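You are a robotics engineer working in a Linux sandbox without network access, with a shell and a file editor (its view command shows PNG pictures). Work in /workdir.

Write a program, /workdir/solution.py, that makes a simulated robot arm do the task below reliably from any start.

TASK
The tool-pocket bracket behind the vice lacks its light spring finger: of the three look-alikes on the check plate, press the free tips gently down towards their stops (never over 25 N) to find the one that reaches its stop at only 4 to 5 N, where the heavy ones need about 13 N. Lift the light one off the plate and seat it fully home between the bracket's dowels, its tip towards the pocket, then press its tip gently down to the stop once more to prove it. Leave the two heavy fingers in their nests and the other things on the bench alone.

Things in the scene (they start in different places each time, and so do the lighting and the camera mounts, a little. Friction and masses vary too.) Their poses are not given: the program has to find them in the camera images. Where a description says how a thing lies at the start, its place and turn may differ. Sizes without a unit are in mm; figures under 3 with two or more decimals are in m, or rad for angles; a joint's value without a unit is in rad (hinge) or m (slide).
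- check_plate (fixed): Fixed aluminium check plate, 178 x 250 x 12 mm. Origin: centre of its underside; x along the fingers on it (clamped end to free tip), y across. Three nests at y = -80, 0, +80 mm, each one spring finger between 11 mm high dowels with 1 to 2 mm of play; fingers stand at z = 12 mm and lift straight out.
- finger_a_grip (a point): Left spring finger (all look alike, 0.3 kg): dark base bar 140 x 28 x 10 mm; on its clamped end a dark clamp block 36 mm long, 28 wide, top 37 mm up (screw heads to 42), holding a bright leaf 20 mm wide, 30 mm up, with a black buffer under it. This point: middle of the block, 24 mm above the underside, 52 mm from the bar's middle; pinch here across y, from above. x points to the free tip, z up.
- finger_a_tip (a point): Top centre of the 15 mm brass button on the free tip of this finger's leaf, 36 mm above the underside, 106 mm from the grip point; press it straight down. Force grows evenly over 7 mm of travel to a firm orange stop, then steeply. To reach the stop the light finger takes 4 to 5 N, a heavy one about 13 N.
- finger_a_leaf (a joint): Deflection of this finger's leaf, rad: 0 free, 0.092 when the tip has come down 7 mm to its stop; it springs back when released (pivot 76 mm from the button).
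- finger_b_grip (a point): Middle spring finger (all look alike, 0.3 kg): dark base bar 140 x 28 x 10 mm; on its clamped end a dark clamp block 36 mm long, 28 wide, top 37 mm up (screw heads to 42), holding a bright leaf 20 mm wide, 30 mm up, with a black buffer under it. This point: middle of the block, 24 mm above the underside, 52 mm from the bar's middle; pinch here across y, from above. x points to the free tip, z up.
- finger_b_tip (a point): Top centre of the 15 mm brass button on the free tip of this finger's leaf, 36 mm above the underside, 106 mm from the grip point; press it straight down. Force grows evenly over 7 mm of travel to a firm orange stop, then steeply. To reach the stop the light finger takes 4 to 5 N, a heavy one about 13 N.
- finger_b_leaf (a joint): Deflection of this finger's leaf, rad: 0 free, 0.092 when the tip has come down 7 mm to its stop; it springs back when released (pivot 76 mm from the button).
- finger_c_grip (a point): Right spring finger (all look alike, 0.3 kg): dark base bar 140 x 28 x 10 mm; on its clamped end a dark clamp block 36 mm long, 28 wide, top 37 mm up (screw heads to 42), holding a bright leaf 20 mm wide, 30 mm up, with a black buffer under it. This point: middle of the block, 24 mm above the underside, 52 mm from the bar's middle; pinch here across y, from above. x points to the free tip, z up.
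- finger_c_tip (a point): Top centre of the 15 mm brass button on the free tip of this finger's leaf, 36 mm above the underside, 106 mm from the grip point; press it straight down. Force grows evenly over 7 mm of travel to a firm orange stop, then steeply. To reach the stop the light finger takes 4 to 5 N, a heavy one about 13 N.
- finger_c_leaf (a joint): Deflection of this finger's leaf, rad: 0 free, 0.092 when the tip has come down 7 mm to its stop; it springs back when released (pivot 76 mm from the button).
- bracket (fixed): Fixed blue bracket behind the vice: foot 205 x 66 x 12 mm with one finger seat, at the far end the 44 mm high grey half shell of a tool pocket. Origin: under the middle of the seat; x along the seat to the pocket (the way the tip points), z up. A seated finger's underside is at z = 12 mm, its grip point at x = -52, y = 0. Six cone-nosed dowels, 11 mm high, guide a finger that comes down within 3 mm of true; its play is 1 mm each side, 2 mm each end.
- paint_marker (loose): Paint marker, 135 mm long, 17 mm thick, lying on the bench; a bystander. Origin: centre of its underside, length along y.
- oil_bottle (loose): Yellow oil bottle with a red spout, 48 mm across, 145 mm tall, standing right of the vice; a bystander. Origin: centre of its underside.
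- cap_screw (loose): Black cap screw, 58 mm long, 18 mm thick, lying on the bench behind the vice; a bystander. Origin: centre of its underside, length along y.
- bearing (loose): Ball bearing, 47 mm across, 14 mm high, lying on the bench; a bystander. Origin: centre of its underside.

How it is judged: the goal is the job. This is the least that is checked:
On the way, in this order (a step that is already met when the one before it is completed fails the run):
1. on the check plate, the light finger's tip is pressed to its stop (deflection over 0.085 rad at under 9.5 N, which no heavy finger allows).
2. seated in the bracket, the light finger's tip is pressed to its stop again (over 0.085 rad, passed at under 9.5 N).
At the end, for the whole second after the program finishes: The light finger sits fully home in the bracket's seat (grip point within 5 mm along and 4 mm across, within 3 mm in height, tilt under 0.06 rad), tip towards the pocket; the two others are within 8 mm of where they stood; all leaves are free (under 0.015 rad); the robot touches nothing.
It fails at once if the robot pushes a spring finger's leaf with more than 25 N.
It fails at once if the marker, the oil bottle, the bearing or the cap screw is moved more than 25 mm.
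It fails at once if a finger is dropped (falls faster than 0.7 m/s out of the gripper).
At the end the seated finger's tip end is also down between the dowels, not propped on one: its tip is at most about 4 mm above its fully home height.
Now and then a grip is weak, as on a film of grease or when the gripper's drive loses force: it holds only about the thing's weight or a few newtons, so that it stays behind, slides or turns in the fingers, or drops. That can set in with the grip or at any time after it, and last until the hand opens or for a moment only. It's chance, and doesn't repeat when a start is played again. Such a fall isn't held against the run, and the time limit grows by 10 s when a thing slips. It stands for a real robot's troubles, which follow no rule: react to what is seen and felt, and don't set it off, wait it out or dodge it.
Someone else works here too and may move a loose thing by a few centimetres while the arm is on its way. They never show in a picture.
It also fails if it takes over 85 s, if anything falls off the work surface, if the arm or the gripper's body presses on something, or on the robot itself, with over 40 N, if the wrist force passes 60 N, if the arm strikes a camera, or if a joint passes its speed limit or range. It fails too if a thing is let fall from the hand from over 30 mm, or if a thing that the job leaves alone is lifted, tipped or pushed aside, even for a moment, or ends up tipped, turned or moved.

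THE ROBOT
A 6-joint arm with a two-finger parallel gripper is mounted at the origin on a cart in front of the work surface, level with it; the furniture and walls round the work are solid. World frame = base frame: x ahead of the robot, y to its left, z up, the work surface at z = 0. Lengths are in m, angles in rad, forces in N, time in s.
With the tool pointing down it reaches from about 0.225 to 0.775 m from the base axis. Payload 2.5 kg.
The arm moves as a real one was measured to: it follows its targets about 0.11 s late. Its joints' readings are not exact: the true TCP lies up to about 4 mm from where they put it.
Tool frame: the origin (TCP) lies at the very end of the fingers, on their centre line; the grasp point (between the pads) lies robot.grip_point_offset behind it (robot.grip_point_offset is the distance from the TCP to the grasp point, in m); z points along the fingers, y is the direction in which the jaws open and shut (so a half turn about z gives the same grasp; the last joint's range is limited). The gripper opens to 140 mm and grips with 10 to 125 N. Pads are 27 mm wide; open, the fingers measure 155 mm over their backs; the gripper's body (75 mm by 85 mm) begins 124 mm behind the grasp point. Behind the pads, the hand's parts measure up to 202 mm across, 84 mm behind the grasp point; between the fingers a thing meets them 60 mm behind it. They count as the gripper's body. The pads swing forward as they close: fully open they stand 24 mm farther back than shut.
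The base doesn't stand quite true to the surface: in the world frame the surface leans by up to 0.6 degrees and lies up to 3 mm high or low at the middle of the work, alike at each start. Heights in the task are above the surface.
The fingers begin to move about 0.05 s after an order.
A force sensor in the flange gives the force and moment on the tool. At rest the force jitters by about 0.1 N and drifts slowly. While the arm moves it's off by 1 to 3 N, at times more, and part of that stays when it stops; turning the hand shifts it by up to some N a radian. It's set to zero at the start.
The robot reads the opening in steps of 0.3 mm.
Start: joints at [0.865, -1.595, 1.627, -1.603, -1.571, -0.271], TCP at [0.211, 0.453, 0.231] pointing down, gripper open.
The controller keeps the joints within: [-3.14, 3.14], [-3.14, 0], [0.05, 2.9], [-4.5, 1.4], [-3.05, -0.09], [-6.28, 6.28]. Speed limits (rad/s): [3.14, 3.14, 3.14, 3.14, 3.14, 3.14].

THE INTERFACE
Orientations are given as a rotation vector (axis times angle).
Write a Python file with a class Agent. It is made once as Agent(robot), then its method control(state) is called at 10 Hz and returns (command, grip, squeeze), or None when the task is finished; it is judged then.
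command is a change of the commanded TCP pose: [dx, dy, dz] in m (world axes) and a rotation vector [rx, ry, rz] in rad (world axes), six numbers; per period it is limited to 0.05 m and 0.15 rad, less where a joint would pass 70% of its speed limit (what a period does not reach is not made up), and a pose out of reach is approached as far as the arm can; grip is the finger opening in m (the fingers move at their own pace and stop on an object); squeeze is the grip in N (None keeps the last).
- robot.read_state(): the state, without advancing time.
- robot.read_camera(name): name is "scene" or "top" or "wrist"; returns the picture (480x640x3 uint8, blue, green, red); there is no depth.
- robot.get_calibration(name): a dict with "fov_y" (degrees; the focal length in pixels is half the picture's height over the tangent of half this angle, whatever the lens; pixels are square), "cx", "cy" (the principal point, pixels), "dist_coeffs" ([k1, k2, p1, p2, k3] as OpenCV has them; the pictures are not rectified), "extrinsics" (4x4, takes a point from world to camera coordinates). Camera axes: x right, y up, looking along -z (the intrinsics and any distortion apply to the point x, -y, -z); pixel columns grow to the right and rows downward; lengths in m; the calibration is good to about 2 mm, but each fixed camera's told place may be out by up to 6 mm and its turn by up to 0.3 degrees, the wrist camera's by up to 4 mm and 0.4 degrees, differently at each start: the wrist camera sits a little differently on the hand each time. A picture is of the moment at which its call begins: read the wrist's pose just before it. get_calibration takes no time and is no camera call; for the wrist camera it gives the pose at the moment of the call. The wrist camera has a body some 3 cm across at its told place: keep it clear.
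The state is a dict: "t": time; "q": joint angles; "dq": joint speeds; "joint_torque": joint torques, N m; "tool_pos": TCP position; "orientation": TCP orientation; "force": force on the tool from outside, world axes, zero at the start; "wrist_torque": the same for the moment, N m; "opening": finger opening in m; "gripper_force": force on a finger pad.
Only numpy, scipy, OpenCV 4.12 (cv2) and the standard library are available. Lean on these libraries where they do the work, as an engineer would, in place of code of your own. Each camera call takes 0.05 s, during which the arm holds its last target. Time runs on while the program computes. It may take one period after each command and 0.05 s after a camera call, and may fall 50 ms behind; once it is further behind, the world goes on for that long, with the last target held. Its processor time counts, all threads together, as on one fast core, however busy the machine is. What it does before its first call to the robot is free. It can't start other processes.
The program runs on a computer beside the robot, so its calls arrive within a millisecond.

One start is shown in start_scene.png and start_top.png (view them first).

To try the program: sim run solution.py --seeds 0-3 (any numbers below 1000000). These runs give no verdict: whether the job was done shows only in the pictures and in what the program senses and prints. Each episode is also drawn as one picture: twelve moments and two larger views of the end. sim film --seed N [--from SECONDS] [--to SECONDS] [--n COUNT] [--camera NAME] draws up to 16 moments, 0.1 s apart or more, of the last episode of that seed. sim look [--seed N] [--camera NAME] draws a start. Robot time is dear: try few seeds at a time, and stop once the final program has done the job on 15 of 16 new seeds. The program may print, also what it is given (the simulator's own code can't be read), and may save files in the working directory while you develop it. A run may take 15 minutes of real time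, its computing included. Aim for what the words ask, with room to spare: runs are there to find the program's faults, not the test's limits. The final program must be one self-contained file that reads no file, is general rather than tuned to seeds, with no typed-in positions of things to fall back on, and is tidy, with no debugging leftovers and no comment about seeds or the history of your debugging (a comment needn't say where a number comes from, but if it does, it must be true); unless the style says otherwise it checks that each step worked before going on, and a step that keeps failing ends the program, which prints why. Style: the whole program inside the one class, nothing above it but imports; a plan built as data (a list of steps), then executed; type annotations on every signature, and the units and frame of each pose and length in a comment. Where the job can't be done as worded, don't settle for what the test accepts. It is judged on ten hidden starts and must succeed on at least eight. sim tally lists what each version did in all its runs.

View /workdir/start_scene.png

View /workdir/start_top.png

```bash
cd /workdir; ls -la; sim --help; sim run --help; sim look --help; sim film --help; nproc; python3 -V
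```

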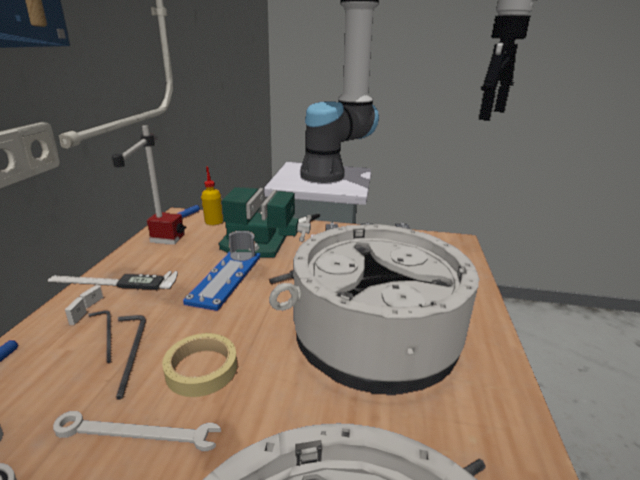

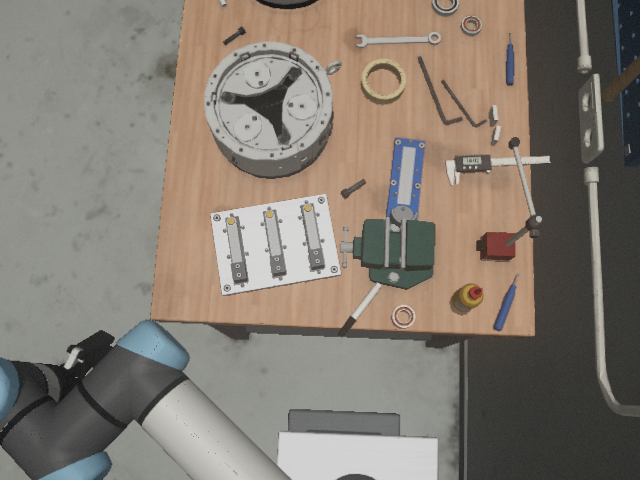

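```text
total 876
drwxr-xr-x  3 agent agent   4096 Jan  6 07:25 .
drwxr-xr-x 23 root  root    4096 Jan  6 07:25 ..
drwxr-xr-x  2 agent agent   4096 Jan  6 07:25 pics
-rw-r--r--  1 agent agent 426203 Jan  1  1970 start_scene.png
-rw-r--r--  1 agent agent 452534 Jan  1  1970 start_top.png
usage: sim [-h] {run,look,film,tally} ...

positional arguments:
  {run,look,film,tally}

options:
  -h, --help            show this help message and exit
usage: sim run [-h] [--seeds SEEDS] [--film] program

positional arguments:
  program

options:
  -h, --help     show this help message and exit
  --seeds SEEDS
  --film
usage: sim look [-h] [--seed SEED] [--camera CAMERA]

options:
  -h, --help       show this help message and exit
  --seed SEED
  --camera CAMERA
usage: sim film [-h] [--seed SEED] [--from START] [--to STOP] [--n N]
                [--camera CAMERA]

options:
  -h, --help       show this help message and exit
  --seed SEED
  --from START
  --to STOP
  --n N
  --camera CAMERA
4
Python 3.13.15
```

```bash
cd /workdir; for s in 1 2 3 4 5 6; do sim look --seed $s --camera top; done; sim look --seed 1 --camera wrist; sim look --seed 1; ls pics; python3 -c "import cv2,scipy,numpy;print(cv2.__version__,scipy.__version__,numpy.__version__)"; python3 -c "import matplotlib"
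```

```text
picture: /workdir/pics/look_1.png
picture: /workdir/pics/look_2.png
picture: /workdir/pics/look_3.png
picture: /workdir/pics/look_4.png
picture: /workdir/pics/look_5.png
picture: /workdir/pics/look_6.png
picture: /workdir/pics/look_7.png
picture: /workdir/pics/look_8.png
look_1.png
look_2.png
look_3.png
look_4.png
look_5.png
look_6.png
look_7.png
look_8.png
4.12.0 1.16.1 2.3.5
Traceback (most recent call last):
  File "<string>", line 1, in <module>
    import matplotlib
ModuleNotFoundError: No module named 'matplotlib'
```

```bash
cd /workdir; python3 -c "
import cv2,numpy as np
im=[cv2.imread(f'pics/look_{i}.png') for i in range(1,9)]
print([i.shape for i in im])
cv2.imwrite('m.png',np.vstack([np.hstack(im[0:3]),np.hstack(im[3:6])]))"
```

View /workdir/m.png

View /workdir/pics/look_7.png

```text
[(480, 640, 3), (480, 640, 3), (480, 640, 3), (480, 640, 3), (480, 640, 3), (480, 640, 3), (480, 640, 3), (480, 640, 3)]
```

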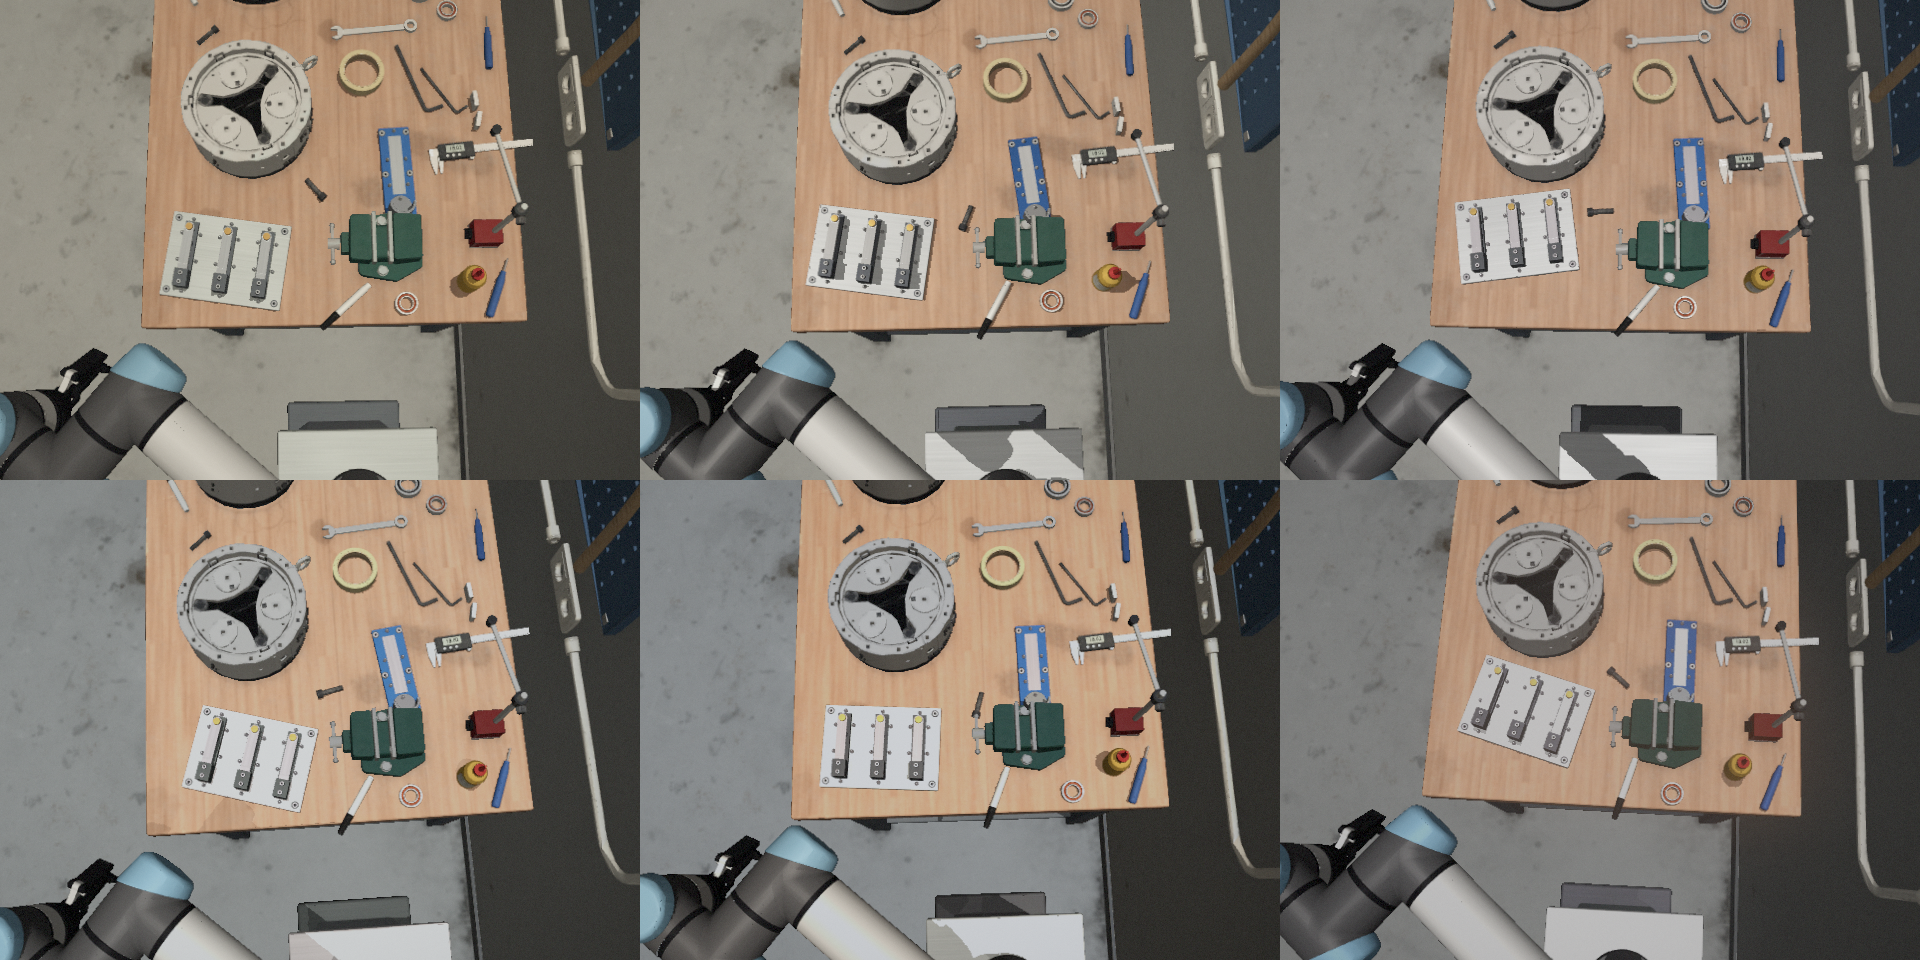

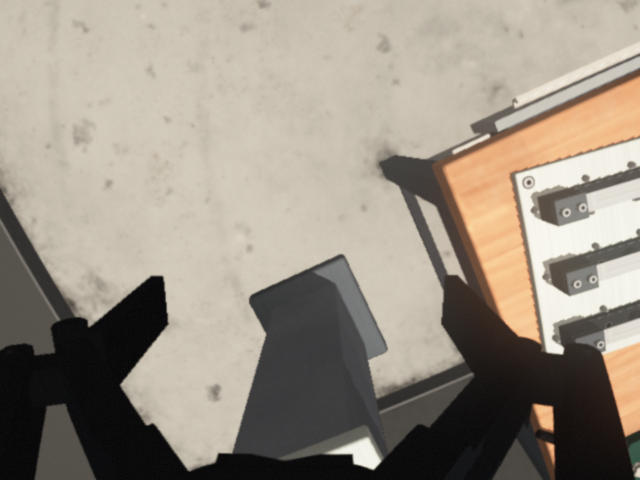

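```bash
cd /workdir; cat > p0.py <<'E'
import numpy as np, cv2, pickle
from scipy.spatial.transform import Rotation as R
class Agent:
    def __init__(s,robot):
        s.r=robot
        np.set_printoptions(precision=4,suppress=True)
        print([a for a in dir(robot) if not a.startswith('_')], robot.grip_point_offset)
        st=robot.read_state(); print(st)
        for n in ['scene','top','wrist']:
            c=robot.get_calibration(n); print(n,c); print(np.linalg.inv(c['extrinsics']))
        T=np.eye(4);T[:3,:3]=R.from_rotvec(st['orientation']).as_matrix();T[:3,3]=st['tool_pos']
        print(T);print(np.linalg.inv(T)@np.linalg.inv(c['extrinsics']))
    def control(s,st): return None
E
sim run p0.py --seeds 1
```

```text
seed 1: ran (1.3 s)
  peaks (forces smoothed over 0.04 s; joint_speed as a share of its limit): {'wrist_N': 0.02, 'joint_speed': 0.0}
  printed:
    ['IKError', 'get_calibration', 'grip_point_offset', 'read_camera', 'read_state'] 0.0188
    {'t': 0.0, 'q': array([ 0.8647, -1.5945,  1.6272, -1.6035, -1.5708, -0.2713]), 'dq': array([-0.0002,  0.0001, -0.0007, -0.0004, -0.0001,  0.0006]), 'joint_torque': array([  0.084 , -22.1214, -23.735 ,  -2.6672,   0.0195,   0.0062]), 'tool_pos': array([0.2106, 0.4535, 0.2312]), 'orientation': array([2.6483, 1.69  , 0.    ]), 'force': array([0., 0., 0.]), 'wrist_torque': array([0.0077, 0.0051, 0.0029]), 'gripper_force': 0.0, 'opening': 0.140007}
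    scene {'fov_y': 60.76556862986076, 'cx': 317.59090423315234, 'cy': 233.93479636417706, 'dist_coeffs': array([0.0093, 0.    , 0.    , 0.    , 0.    ]), 'extrinsics': array([[-0.1666,  0.986 , -0.0076,  0.0164],
           [-0.4221, -0.0644,  0.9042,  0.2011],
           [ 0.8911,  0.1539,  0.4269, -1.3793],
           [ 0.    ,  0.    ,  0.    ,  1.    ]])}
    [[-0.1666 -0.4221  0.8911  1.3167]
     [ 0.986  -0.0644  0.1539  0.209 ]
     [-0.0076  0.9042  0.4269  0.4072]
     [ 0.      0.      0.      1.    ]]
    top {'fov_y': 40.41631135044736, 'cx': 324.2707476354841, 'cy': 241.5213514930375, 'dist_coeffs': array([-0.0752,  0.    ,  0.    ,  0.    ,  0.    ]), 'extrinsics': array([[-0.019 , -0.9997,  0.0119,  0.0755],
           [ 0.9804, -0.0163,  0.1961, -0.5173],
           [-0.1959,  0.0153,  0.9805, -1.2597],
           [ 0.    ,  0.    ,  0.    ,  1.    ]])}
    [[-0.019   0.9804 -0.1959  0.2619]
     [-0.9997 -0.0163  0.0153  0.0863]
     [ 0.0119  0.1961  0.9805  1.3357]
     [ 0.      0.      0.      1.    ]]
    wrist {'fov_y': 58.99213076056621, 'cx': 320.02918005599076, 'cy': 238.60890271613806, 'dist_coeffs': array([-0.0985,  0.    ,  0.    ,  0.    ,  0.    ]), 'extrinsics': array([[ 0.907 , -0.4211, -0.0003, -0.0059],
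           [ 0.4094,  0.882 , -0.2336, -0.456 ],
           [ 0.0987,  0.2117,  0.9723, -0.5771],
           [ 0.    ,  0.    ,  0.    ,  1.    ]])}
    [[ 0.907   0.4094  0.0987  0.2489]
     [-0.4211  0.882   0.2117  0.5219]
     [-0.0003 -0.2336  0.9723  0.4547]
     [ 0.      0.      0.      1.    ]]
    [[ 0.4212  0.907   0.      0.2106]
     [ 0.907  -0.4212  0.      0.4535]
     [ 0.      0.     -1.      0.2312]
     [ 0.      0.      0.      1.    ]]
    [[ 0.0001  0.9723  0.2336  0.0782]
     [ 1.     -0.0002  0.0003  0.006 ]
     [ 0.0003  0.2336 -0.9723 -0.2235]
     [ 0.      0.      0.      1.    ]]
1 run
```

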